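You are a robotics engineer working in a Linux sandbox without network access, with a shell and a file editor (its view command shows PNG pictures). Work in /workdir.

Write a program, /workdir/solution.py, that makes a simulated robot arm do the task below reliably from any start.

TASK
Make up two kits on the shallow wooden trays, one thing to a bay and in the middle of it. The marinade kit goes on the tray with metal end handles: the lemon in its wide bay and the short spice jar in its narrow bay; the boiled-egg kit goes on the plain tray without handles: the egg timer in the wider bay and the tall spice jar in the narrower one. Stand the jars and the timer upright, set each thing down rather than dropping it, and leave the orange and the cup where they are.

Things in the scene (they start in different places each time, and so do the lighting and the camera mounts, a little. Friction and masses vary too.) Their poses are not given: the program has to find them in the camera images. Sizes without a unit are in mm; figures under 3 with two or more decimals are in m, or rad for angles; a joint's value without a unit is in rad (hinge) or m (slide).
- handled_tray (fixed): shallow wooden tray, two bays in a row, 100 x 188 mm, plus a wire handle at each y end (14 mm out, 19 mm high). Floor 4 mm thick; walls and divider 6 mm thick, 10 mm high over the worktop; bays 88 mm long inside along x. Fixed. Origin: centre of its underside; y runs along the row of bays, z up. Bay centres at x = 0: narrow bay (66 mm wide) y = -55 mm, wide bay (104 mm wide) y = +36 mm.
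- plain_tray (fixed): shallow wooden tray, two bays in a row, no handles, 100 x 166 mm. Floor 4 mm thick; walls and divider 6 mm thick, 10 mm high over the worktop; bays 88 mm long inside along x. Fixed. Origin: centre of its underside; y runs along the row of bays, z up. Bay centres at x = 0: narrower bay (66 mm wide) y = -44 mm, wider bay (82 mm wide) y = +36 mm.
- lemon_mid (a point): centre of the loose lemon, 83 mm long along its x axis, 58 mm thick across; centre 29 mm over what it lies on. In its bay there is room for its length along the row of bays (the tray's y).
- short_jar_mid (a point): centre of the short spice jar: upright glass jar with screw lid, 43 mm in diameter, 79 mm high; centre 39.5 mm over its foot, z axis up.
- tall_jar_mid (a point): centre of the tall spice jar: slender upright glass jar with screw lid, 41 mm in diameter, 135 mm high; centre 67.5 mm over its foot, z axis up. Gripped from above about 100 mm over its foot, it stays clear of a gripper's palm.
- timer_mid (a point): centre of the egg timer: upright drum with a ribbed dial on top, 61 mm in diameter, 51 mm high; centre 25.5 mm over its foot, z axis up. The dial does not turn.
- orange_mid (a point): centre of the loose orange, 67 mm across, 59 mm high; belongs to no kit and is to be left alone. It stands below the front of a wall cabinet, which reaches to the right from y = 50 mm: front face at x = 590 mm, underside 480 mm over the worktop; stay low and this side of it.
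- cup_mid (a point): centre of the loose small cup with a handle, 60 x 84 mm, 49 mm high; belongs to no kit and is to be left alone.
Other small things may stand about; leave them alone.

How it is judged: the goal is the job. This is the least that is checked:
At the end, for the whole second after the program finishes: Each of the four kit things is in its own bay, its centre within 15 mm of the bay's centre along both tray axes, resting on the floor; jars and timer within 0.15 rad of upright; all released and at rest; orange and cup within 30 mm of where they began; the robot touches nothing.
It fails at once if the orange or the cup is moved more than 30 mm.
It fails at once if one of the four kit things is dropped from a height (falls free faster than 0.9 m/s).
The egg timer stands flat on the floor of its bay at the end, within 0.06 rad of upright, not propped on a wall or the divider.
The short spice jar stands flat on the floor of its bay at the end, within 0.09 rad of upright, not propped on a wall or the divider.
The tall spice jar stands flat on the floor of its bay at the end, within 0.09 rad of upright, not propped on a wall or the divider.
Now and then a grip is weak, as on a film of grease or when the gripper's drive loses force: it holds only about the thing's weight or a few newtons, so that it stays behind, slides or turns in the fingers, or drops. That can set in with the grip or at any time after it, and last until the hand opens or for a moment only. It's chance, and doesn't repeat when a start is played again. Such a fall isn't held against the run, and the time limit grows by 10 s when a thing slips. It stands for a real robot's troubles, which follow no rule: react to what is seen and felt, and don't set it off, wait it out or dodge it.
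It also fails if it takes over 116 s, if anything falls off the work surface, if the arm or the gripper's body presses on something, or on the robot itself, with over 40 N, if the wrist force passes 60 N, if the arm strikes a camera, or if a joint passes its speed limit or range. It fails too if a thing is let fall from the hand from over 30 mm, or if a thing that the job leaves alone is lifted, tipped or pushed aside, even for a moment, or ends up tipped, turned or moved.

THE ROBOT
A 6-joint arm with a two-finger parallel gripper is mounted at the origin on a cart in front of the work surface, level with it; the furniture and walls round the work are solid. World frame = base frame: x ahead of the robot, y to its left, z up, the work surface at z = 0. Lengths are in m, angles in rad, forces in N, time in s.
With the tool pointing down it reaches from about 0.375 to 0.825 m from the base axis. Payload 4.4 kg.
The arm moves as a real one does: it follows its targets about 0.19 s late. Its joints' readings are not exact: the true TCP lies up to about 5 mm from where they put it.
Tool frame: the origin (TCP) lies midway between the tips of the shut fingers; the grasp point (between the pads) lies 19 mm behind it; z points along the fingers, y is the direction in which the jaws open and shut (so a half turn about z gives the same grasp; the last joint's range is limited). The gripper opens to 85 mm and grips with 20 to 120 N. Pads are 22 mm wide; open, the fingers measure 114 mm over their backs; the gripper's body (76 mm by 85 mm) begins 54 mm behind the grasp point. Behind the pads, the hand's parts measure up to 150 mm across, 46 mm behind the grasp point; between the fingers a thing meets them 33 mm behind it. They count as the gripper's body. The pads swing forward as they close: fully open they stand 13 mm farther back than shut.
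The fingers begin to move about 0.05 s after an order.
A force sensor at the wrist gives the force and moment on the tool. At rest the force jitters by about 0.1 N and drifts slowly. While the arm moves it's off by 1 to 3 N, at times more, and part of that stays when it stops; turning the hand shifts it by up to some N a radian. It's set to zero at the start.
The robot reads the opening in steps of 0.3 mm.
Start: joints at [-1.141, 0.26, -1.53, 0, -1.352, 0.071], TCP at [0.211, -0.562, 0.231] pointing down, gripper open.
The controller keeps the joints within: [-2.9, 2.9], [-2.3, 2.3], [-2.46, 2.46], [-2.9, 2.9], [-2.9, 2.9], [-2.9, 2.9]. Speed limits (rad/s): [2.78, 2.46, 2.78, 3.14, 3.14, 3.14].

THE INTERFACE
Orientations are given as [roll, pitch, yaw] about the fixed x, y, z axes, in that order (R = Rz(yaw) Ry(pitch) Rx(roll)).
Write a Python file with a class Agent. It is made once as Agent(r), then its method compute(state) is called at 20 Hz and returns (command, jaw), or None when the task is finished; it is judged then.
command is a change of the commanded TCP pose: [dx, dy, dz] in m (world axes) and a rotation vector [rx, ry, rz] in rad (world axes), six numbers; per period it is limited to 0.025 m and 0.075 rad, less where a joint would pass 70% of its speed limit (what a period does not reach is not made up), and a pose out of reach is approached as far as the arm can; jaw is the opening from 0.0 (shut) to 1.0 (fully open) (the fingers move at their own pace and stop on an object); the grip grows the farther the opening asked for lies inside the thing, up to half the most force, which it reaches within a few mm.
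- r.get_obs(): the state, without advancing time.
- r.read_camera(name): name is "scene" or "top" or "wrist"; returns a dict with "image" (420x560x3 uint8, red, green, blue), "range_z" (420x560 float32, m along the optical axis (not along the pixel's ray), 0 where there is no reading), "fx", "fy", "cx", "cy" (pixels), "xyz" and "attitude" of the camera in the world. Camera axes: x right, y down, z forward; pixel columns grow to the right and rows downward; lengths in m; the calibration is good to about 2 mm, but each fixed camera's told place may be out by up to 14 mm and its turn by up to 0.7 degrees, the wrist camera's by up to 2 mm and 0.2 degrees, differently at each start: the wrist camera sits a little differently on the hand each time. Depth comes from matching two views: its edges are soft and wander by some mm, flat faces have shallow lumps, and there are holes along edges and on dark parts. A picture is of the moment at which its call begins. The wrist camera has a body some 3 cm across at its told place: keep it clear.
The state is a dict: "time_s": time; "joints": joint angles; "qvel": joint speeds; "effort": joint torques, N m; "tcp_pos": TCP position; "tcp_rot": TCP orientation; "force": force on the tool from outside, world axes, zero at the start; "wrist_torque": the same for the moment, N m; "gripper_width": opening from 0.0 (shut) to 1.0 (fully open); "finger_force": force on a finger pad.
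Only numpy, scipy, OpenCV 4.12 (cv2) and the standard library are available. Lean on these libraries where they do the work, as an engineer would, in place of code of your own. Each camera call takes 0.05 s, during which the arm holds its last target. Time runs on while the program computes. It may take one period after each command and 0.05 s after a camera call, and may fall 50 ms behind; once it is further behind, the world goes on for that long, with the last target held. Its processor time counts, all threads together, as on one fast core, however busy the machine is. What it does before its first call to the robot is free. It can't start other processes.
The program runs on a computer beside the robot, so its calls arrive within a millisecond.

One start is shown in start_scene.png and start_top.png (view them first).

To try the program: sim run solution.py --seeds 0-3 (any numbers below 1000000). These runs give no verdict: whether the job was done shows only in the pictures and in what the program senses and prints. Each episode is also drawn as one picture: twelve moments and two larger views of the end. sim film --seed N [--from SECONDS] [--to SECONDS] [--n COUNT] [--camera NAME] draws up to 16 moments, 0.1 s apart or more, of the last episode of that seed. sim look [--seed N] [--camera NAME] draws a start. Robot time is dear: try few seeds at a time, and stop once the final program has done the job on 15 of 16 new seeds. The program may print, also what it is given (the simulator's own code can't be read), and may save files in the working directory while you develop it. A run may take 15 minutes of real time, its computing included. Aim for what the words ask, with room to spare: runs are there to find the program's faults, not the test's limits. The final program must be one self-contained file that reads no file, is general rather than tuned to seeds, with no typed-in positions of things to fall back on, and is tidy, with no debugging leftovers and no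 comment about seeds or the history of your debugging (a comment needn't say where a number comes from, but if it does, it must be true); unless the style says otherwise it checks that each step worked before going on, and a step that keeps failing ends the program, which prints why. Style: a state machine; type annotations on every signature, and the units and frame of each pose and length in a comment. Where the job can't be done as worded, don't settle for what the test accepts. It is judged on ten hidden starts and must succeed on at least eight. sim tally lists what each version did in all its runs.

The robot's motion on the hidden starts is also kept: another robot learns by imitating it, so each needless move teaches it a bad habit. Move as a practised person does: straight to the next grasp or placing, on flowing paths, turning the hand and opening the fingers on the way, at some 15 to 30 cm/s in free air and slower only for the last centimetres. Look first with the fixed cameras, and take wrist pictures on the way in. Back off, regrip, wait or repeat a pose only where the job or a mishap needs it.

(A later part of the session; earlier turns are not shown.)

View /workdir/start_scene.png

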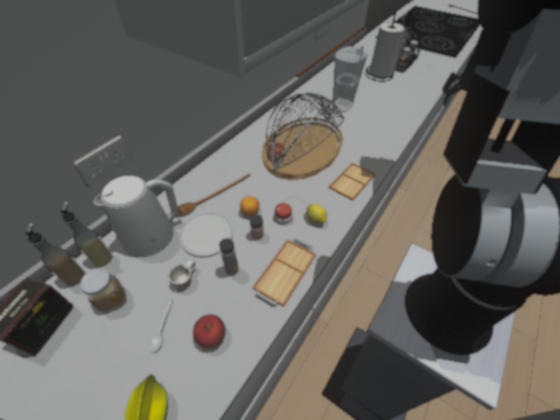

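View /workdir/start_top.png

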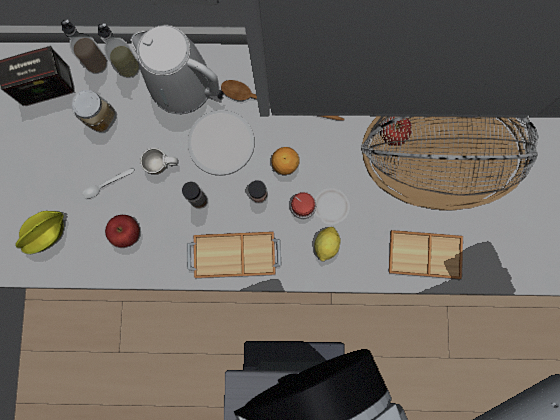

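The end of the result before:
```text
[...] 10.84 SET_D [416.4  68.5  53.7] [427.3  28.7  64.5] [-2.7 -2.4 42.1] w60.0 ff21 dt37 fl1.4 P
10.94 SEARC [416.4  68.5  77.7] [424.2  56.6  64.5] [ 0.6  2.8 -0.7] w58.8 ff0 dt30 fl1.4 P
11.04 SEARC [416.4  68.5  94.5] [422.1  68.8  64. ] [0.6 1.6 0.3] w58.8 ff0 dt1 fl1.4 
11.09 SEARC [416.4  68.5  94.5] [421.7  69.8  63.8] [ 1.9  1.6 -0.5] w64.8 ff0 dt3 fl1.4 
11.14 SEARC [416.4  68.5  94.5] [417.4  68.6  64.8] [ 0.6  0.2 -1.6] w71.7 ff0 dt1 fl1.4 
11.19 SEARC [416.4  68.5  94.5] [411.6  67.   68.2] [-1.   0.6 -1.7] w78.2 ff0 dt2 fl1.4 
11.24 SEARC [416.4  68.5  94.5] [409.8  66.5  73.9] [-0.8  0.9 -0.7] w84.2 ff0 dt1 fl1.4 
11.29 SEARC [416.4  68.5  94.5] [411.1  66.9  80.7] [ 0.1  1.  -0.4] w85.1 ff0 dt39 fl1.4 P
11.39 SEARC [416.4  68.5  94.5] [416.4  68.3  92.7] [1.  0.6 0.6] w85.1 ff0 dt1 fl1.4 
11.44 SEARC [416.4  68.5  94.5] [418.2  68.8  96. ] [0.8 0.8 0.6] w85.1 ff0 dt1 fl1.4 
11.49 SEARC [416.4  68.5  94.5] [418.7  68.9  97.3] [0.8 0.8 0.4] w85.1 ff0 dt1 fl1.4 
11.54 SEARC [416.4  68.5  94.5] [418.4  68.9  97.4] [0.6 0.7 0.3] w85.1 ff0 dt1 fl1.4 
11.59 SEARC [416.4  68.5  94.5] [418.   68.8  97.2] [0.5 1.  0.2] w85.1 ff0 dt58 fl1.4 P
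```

```bash
cd /workdir && sim run solution.py --seeds 100-103 2>&1
```

```text
seed 100: ran (26.48 s, 0.43 s of it while the program computed)
  peaks (forces smoothed over 0.04 s; joint_speed as a share of its limit): {'wrist_N': 26.69, 'joint_speed': 0.39}
  printed:
    Both kits are made up after 25.1 s.
seed 101: ran (26.66 s, 0.46 s of it while the program computed)
  peaks (forces smoothed over 0.04 s; joint_speed as a share of its limit): {'wrist_N': 29.35, 'joint_speed': 0.33}
  printed:
    Both kits are made up after 25.3 s.
seed 102: ran (27.32 s, 0.42 s of it while the program computed)
  peaks (forces smoothed over 0.04 s; joint_speed as a share of its limit): {'wrist_N': 28.64, 'joint_speed': 0.3}
  printed:
    Both kits are made up after 26.0 s.
seed 103: ran (25.92 s, 0.42 s of it while the program computed)
  peaks (forces smoothed over 0.04 s; joint_speed as a share of its limit): {'wrist_N': 27.62, 'joint_speed': 0.42}
  printed:
    Both kits are made up after 24.6 s.
seed 100 drawn, picture: /workdir/pics/film_72_100.png
seed 101 drawn, picture: /workdir/pics/film_72_101.png
seed 102 drawn, picture: /workdir/pics/film_72_102.png
seed 103 drawn, picture: /workdir/pics/film_72_103.png
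4 run
```

View /workdir/pics/film_72_100.png

```bash
cd /workdir && sim run solution.py --seeds 104-107 2>&1
```

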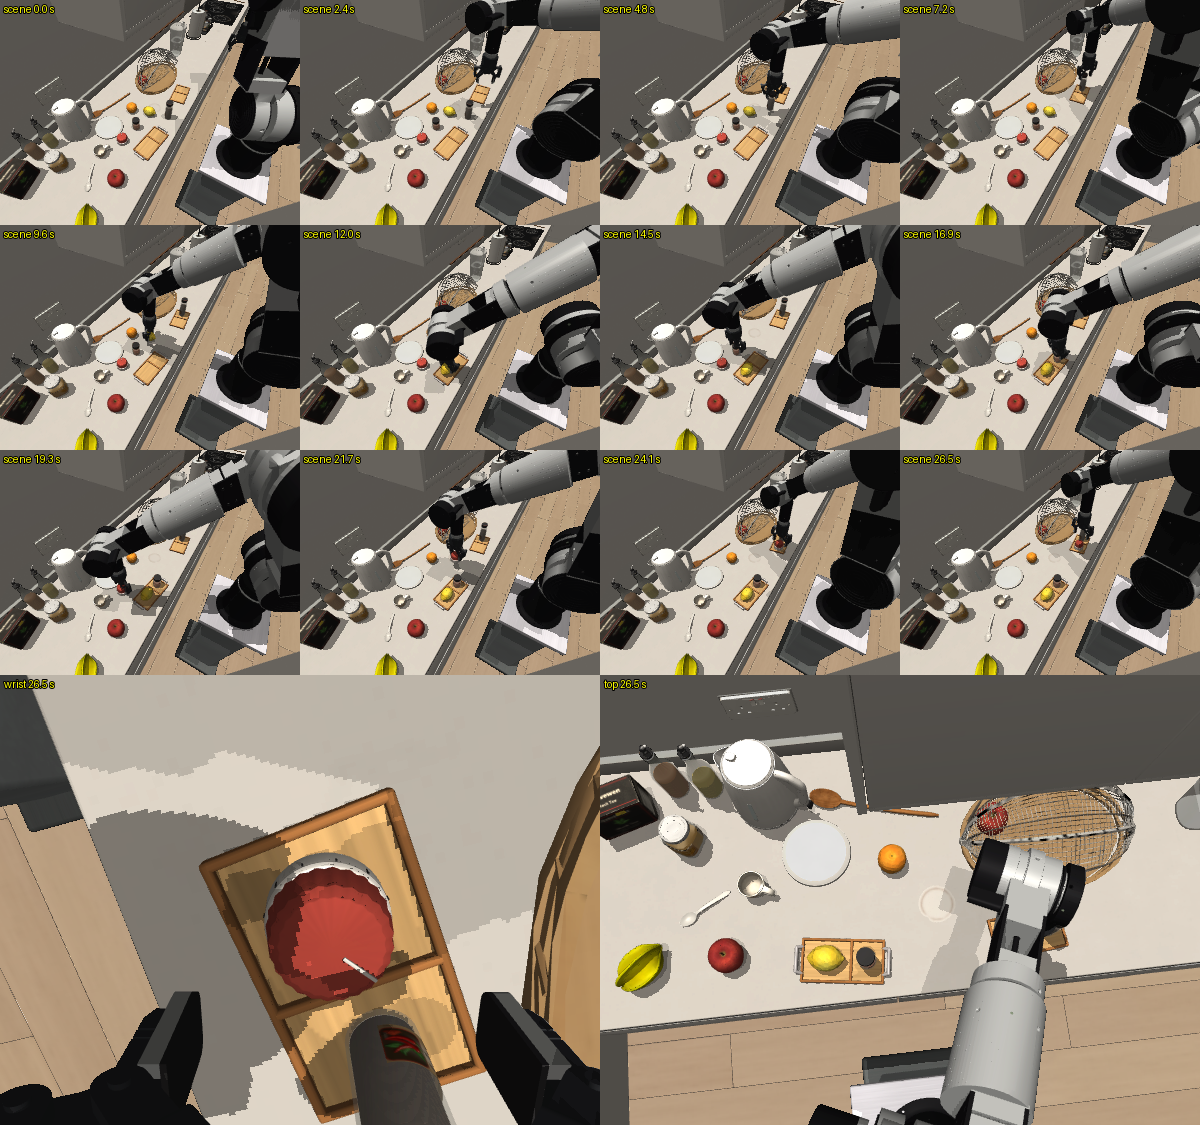

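```text
seed 104: ran (29.28 s, 0.33 s of it while the program computed)
  peaks (forces smoothed over 0.04 s; joint_speed as a share of its limit): {'wrist_N': 28.53, 'joint_speed': 0.44}
  printed:
    21.2 s: the grip on the egg timer does not hold.
    Both kits are made up after 27.9 s.
seed 105: ran (25.78 s, 0.33 s of it while the program computed)
  peaks (forces smoothed over 0.04 s; joint_speed as a share of its limit): {'wrist_N': 27.83, 'joint_speed': 0.52}
  printed:
    Both kits are made up after 24.4 s.
seed 106: ran (25.97 s, 0.37 s of it while the program computed)
  peaks (forces smoothed over 0.04 s; joint_speed as a share of its limit): {'wrist_N': 28.91, 'joint_speed': 0.52}
  printed:
    Both kits are made up after 24.6 s.
seed 107: ran (26.0 s, 0.4 s of it while the program computed)
  peaks (forces smoothed over 0.04 s; joint_speed as a share of its limit): {'wrist_N': 27.51, 'joint_speed': 0.41}
  printed:
    Both kits are made up after 24.6 s.
seed 104 drawn, picture: /workdir/pics/film_76_104.png
seed 105 drawn, picture: /workdir/pics/film_76_105.png
seed 106 drawn, picture: /workdir/pics/film_76_106.png
seed 107 drawn, picture: /workdir/pics/film_76_107.png
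4 run
```

```bash
cd /workdir && sim run solution.py --seeds 108-111 2>&1
```

```text
seed 108: ran (26.77 s, 0.42 s of it while the program computed)
  peaks (forces smoothed over 0.04 s; joint_speed as a share of its limit): {'wrist_N': 29.37, 'joint_speed': 0.5}
  printed:
    4.8 s: the egg timer has moved in the fingers.
    Both kits are made up after 25.4 s.
seed 109: ran (26.16 s, 0.46 s of it while the program computed)
  peaks (forces smoothed over 0.04 s; joint_speed as a share of its limit): {'wrist_N': 25.07, 'joint_speed': 0.52}
  printed:
    Both kits are made up after 24.8 s.
seed 110: ran (25.74 s, 0.39 s of it while the program computed)
  peaks (forces smoothed over 0.04 s; joint_speed as a share of its limit): {'wrist_N': 29.76, 'joint_speed': 0.27}
  printed:
    Both kits are made up after 24.4 s.
seed 111: ran (26.37 s, 0.47 s of it while the program computed)
  peaks (forces smoothed over 0.04 s; joint_speed as a share of its limit): {'wrist_N': 34.33, 'joint_speed': 0.39}
  printed:
    Both kits are made up after 25.0 s.
seed 108 drawn, picture: /workdir/pics/film_80_108.png
seed 109 drawn, picture: /workdir/pics/film_80_109.png
seed 110 drawn, picture: /workdir/pics/film_80_110.png
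seed 111 drawn, picture: /workdir/pics/film_80_111.png
4 run
```

```bash
cd /workdir && sim run solution.py --seeds 112-115 2>&1; python3 - <<'E'
import cv2,glob,numpy as np
for k,rng in enumerate((range(100,108),range(108,116))):
    o=[]
    for s in rng:
        im=cv2.imread(glob.glob(f'pics/film_*_{s}.png')[-1])[675:]
        im=cv2.resize(im,None,fx=.8,fy=.8,interpolation=cv2.INTER_AREA);cv2.putText(im,str(s),(120,25),0,.9,(0,0,255),2);o.append(im)
    cv2.imwrite(f'end{k}.png',np.vstack([np.hstack(o[i:i+2]) for i in range(0,8,2)]))
E
```

View /workdir/end0.png

View /workdir/end1.png

```text
seed 112: ran (25.84 s, 0.34 s of it while the program computed)
  peaks (forces smoothed over 0.04 s; joint_speed as a share of its limit): {'wrist_N': 29.0, 'joint_speed': 0.52}
  printed:
    Both kits are made up after 24.5 s.
seed 113: ran (26.03 s, 0.43 s of it while the program computed)
  peaks (forces smoothed over 0.04 s; joint_speed as a share of its limit): {'wrist_N': 28.42, 'joint_speed': 0.39}
  printed:
    Both kits are made up after 24.7 s.
seed 114: ran (26.39 s, 0.39 s of it while the program computed)
  peaks (forces smoothed over 0.04 s; joint_speed as a share of its limit): {'wrist_N': 27.84, 'joint_speed': 0.44}
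  printed:
    Both kits are made up after 25.0 s.
seed 115: ran (26.34 s, 0.39 s of it while the program computed)
  peaks (forces smoothed over 0.04 s; joint_speed as a share of its limit): {'wrist_N': 28.66, 'joint_speed': 0.38}
  printed:
    Both kits are made up after 25.0 s.
seed 112 drawn, picture: /workdir/pics/film_84_112.png
seed 113 drawn, picture: /workdir/pics/film_84_113.png
seed 114 drawn, picture: /workdir/pics/film_84_114.png
seed 115 drawn, picture: /workdir/pics/film_84_115.png
4 run
```

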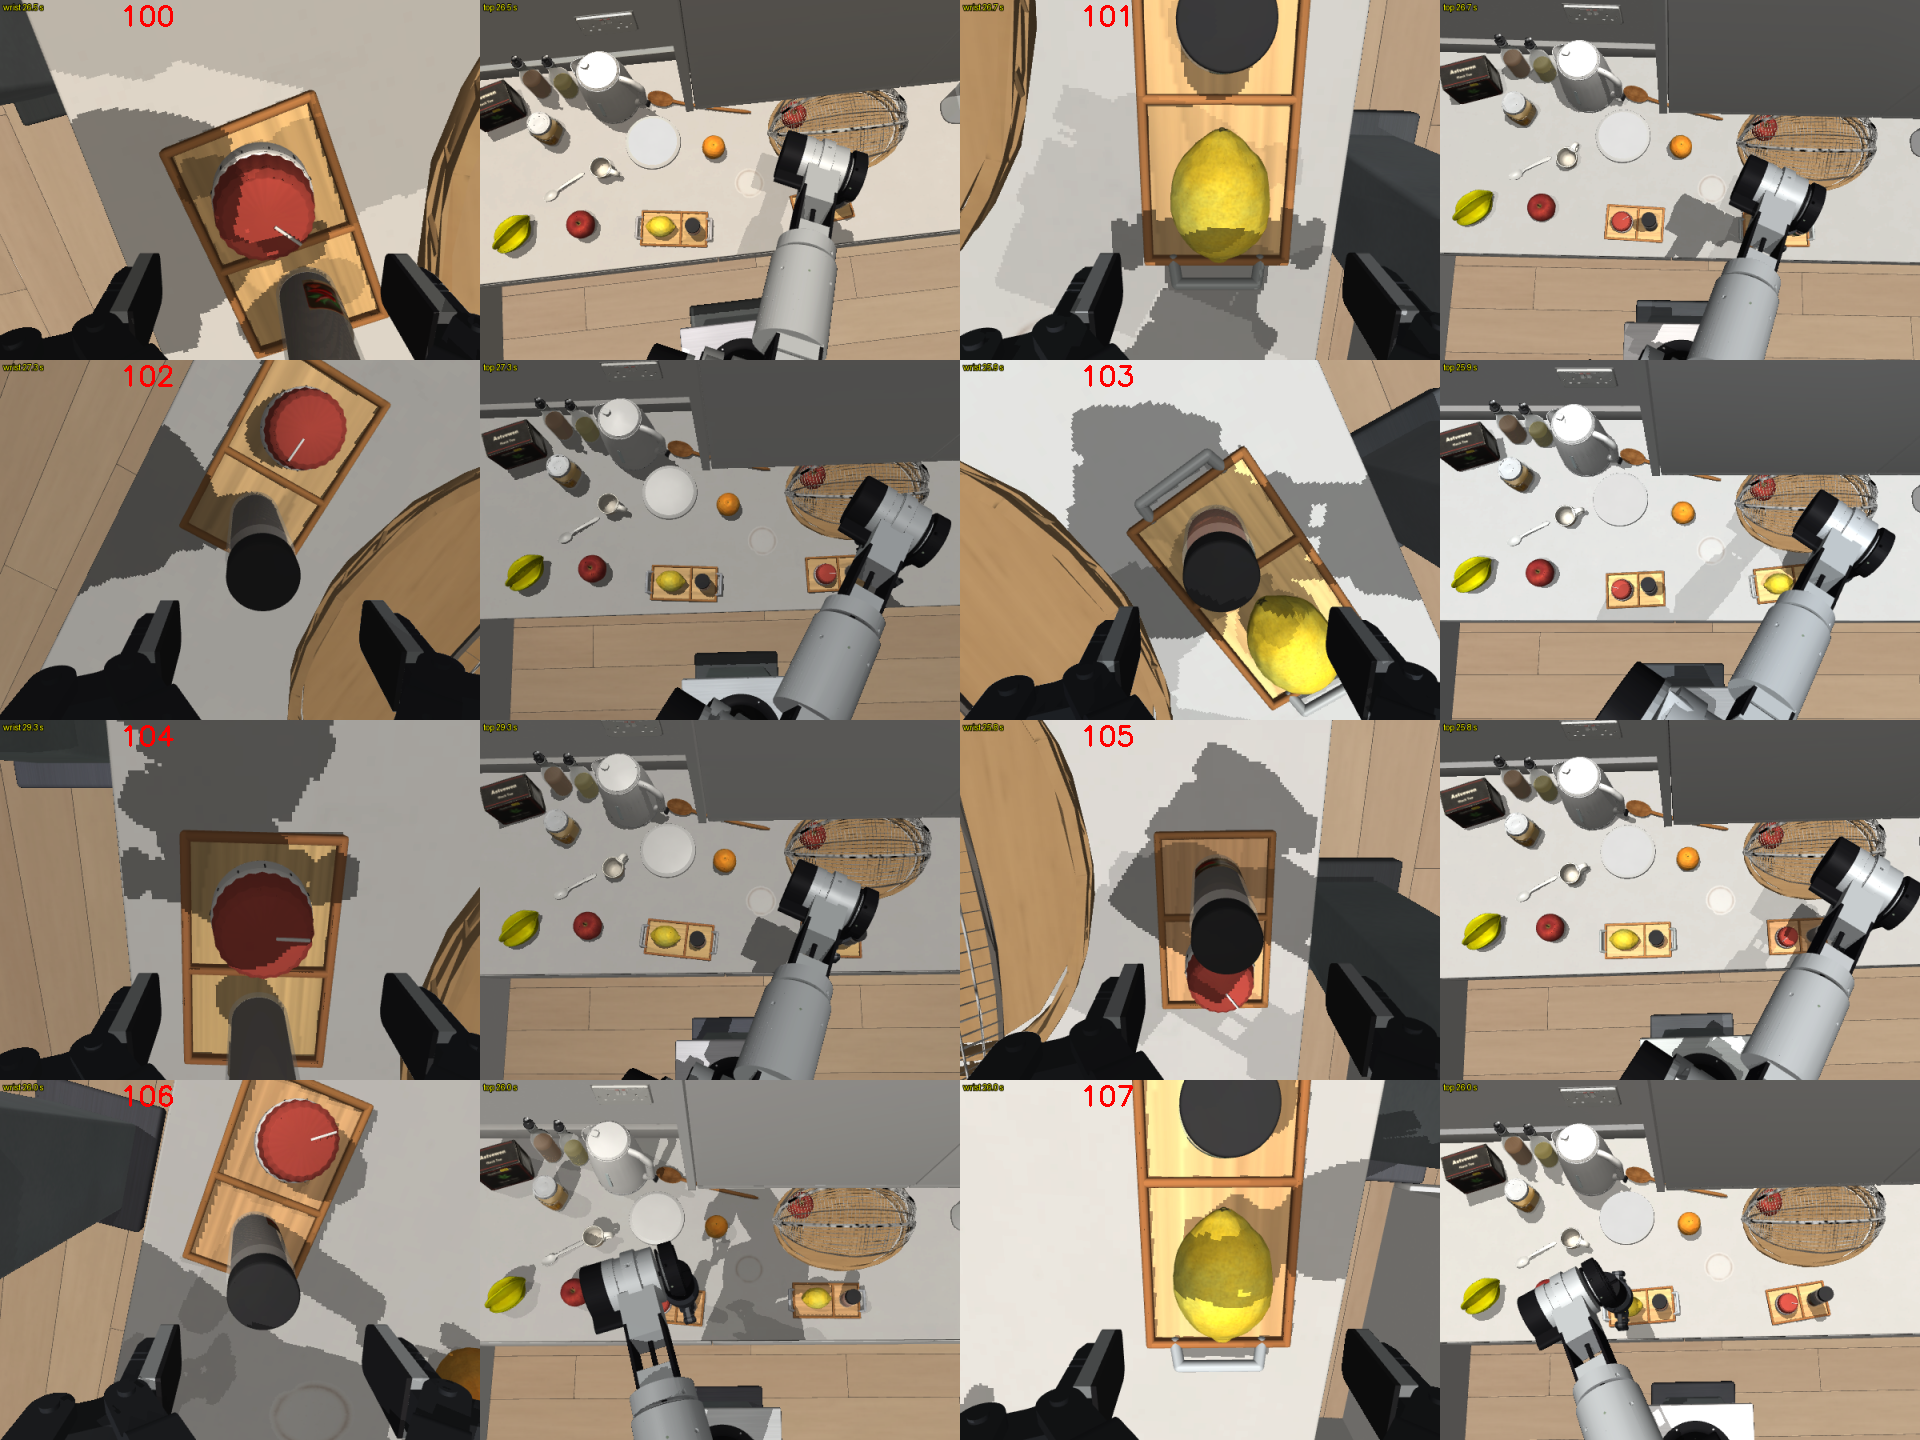

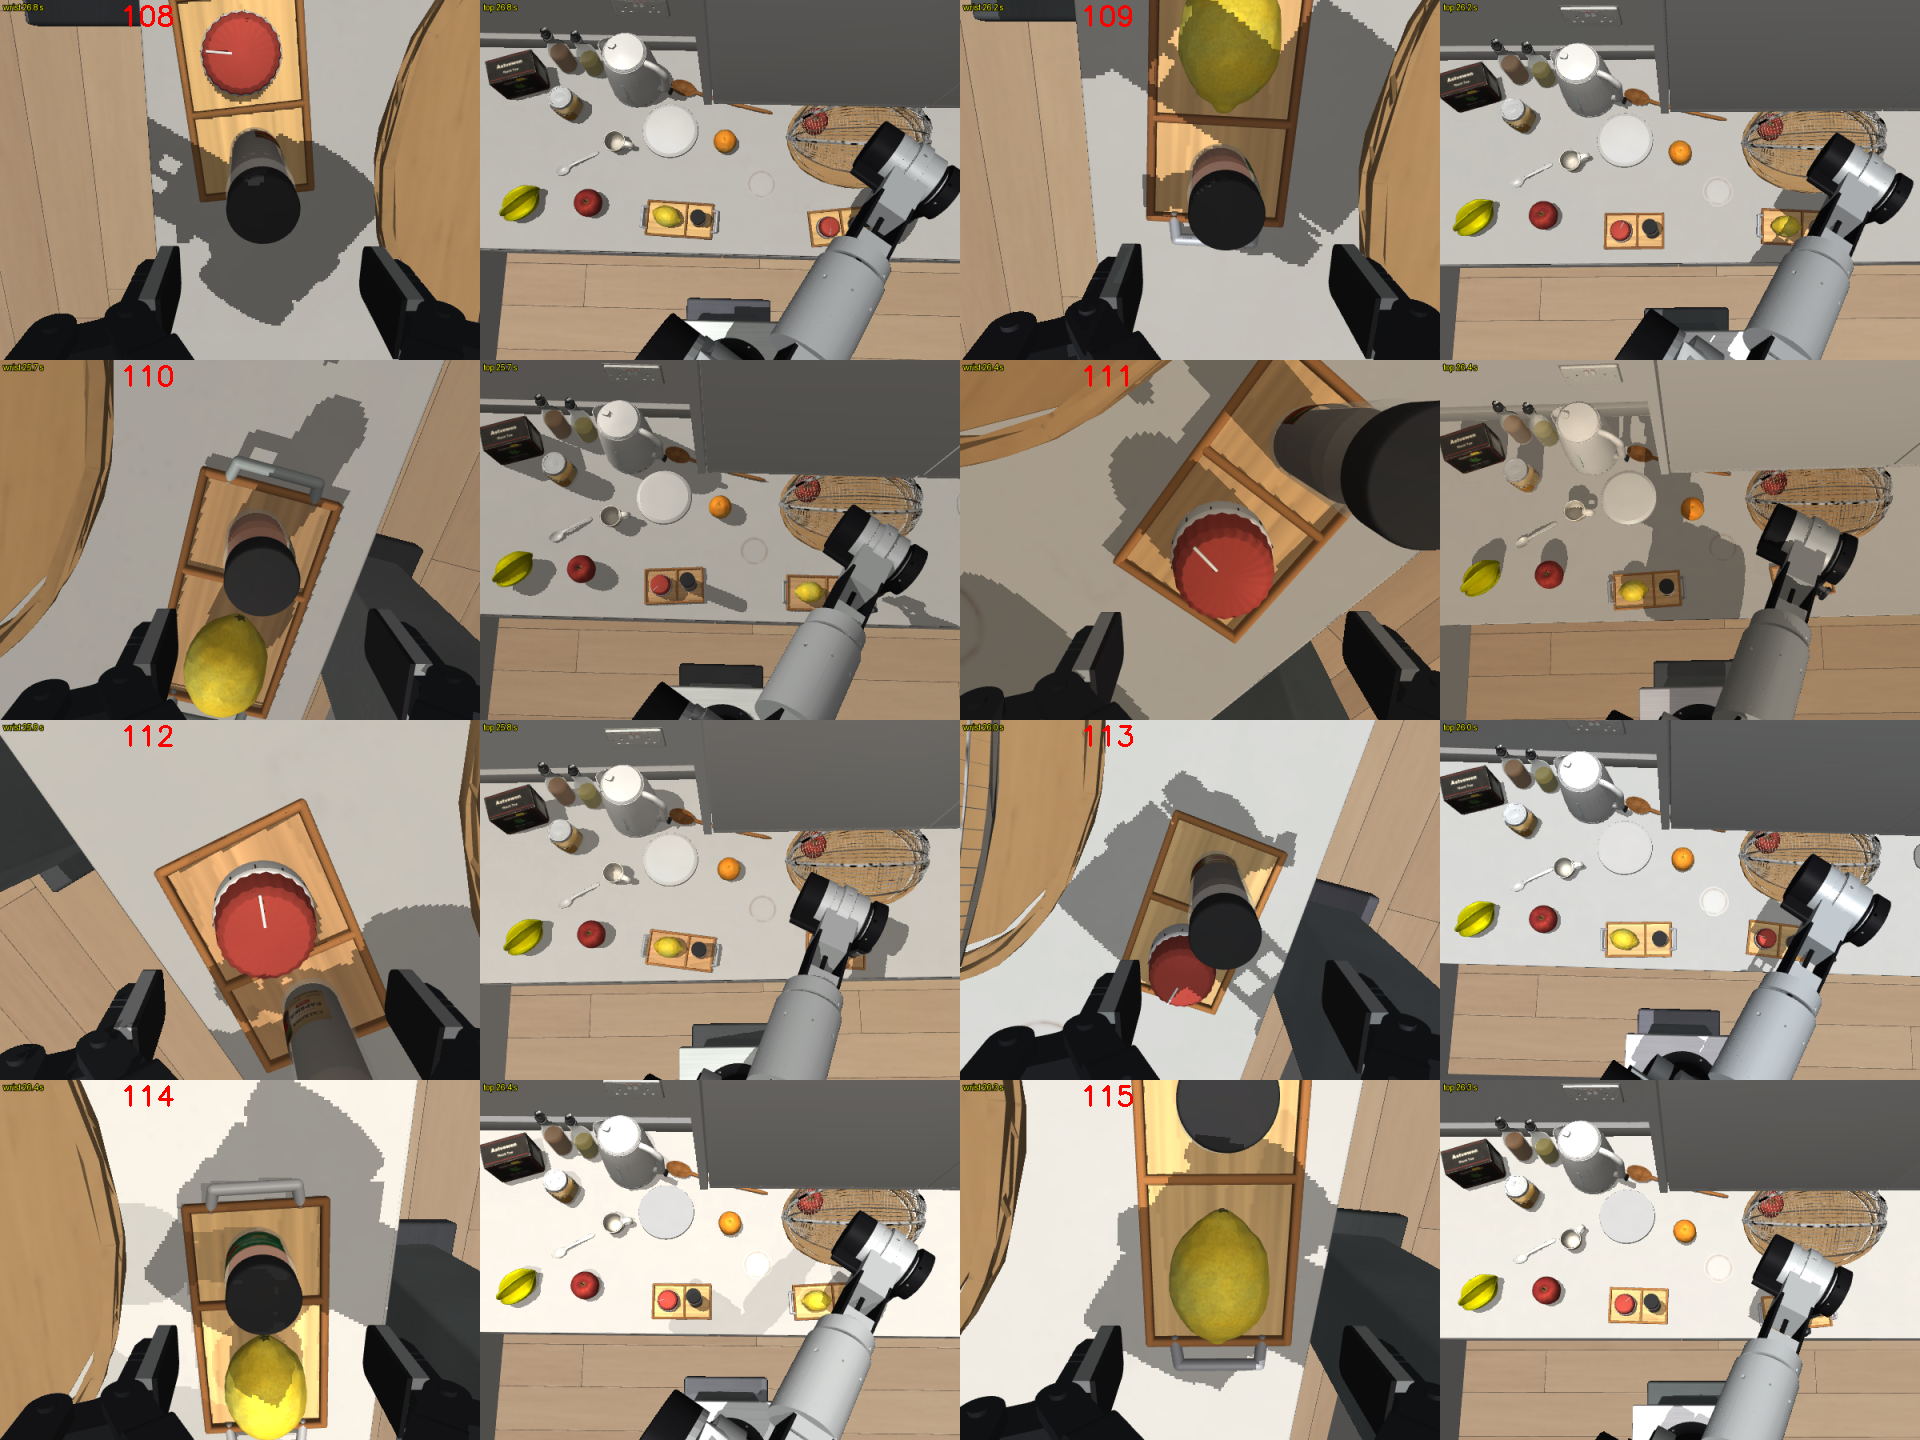

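```bash
cd /workdir && sim tally | tail -40; grep -n -i -E "seed|debug|todo|open\(" solution.py; awk 'length>120' solution.py; wc -l solution.py; grep -n "^import\|^from" solution.py
```

```text
versions 1-7: 19 runs
version 8, dev.py: 4 runs, on seeds 0-3; peak wrist force 34 N, highest fall 5 mm, largest shift of a thing to be left alone 0 mm
version 9, dev.py: 8 runs, on seeds 4-11; peak wrist force 27 N, highest fall 0 mm, largest shift of a thing to be left alone 0 mm
version 10, dev.py: 4 runs, on seeds 20-23; peak wrist force 65 N, highest fall 20 mm, largest shift of a thing to be left alone 0 mm
version 11, dev.py: 4 runs, on seeds 20-23; peak wrist force 38 N, highest fall 26 mm, largest shift of a thing to be left alone 0 mm
version 12, dev.py: 4 runs, on seeds 30-33; peak wrist force 30 N, highest fall 842 mm, largest shift of a thing to be left alone 0 mm
version 13, dev.py: 4 runs, on seeds 30-31,34-35; peak wrist force 29 N, highest fall 9 mm, largest shift of a thing to be left alone 0 mm
version 14, dev.py: 4 runs, on seeds 40-43; peak wrist force 36 N, highest fall 0 mm, largest shift of a thing to be left alone 0 mm
version 15, dev.py: 4 runs, on seeds 50-53; peak wrist force 66 N, highest fall 30 mm, largest shift of a thing to be left alone 3 mm
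version 16, dev.py: 4 runs, on seeds 50-51,53-54; peak wrist force 34 N, highest fall 26 mm, largest shift of a thing to be left alone 4 mm
version 17, dev.py: 7 runs, on seeds 53,55-59; peak wrist force 37 N, highest fall 28 mm, largest shift of a thing to be left alone 0 mm
version 18, dev.py: 2 runs, on seeds 53,60; peak wrist force 36 N, highest fall 727 mm, largest shift of a thing to be left alone 0 mm
version 19, solution.py as it stands: 16 runs, on seeds 100-115; peak wrist force 34 N, highest fall 0 mm, largest shift of a thing to be left alone 0 mm
1526 solution.py
11:from __future__ import annotations
13:import itertools
14:from collections import deque
15:from dataclasses import dataclass, field, replace
16:from enum import Enum, auto
17:from typing import Any, Callable, Iterator
19:import cv2
20:import numpy as np
21:from scipy import ndimage
22:from scipy.interpolate import BSpline
23:from scipy.optimize import least_squares
24:from scipy.spatial.transform import Rotation
```

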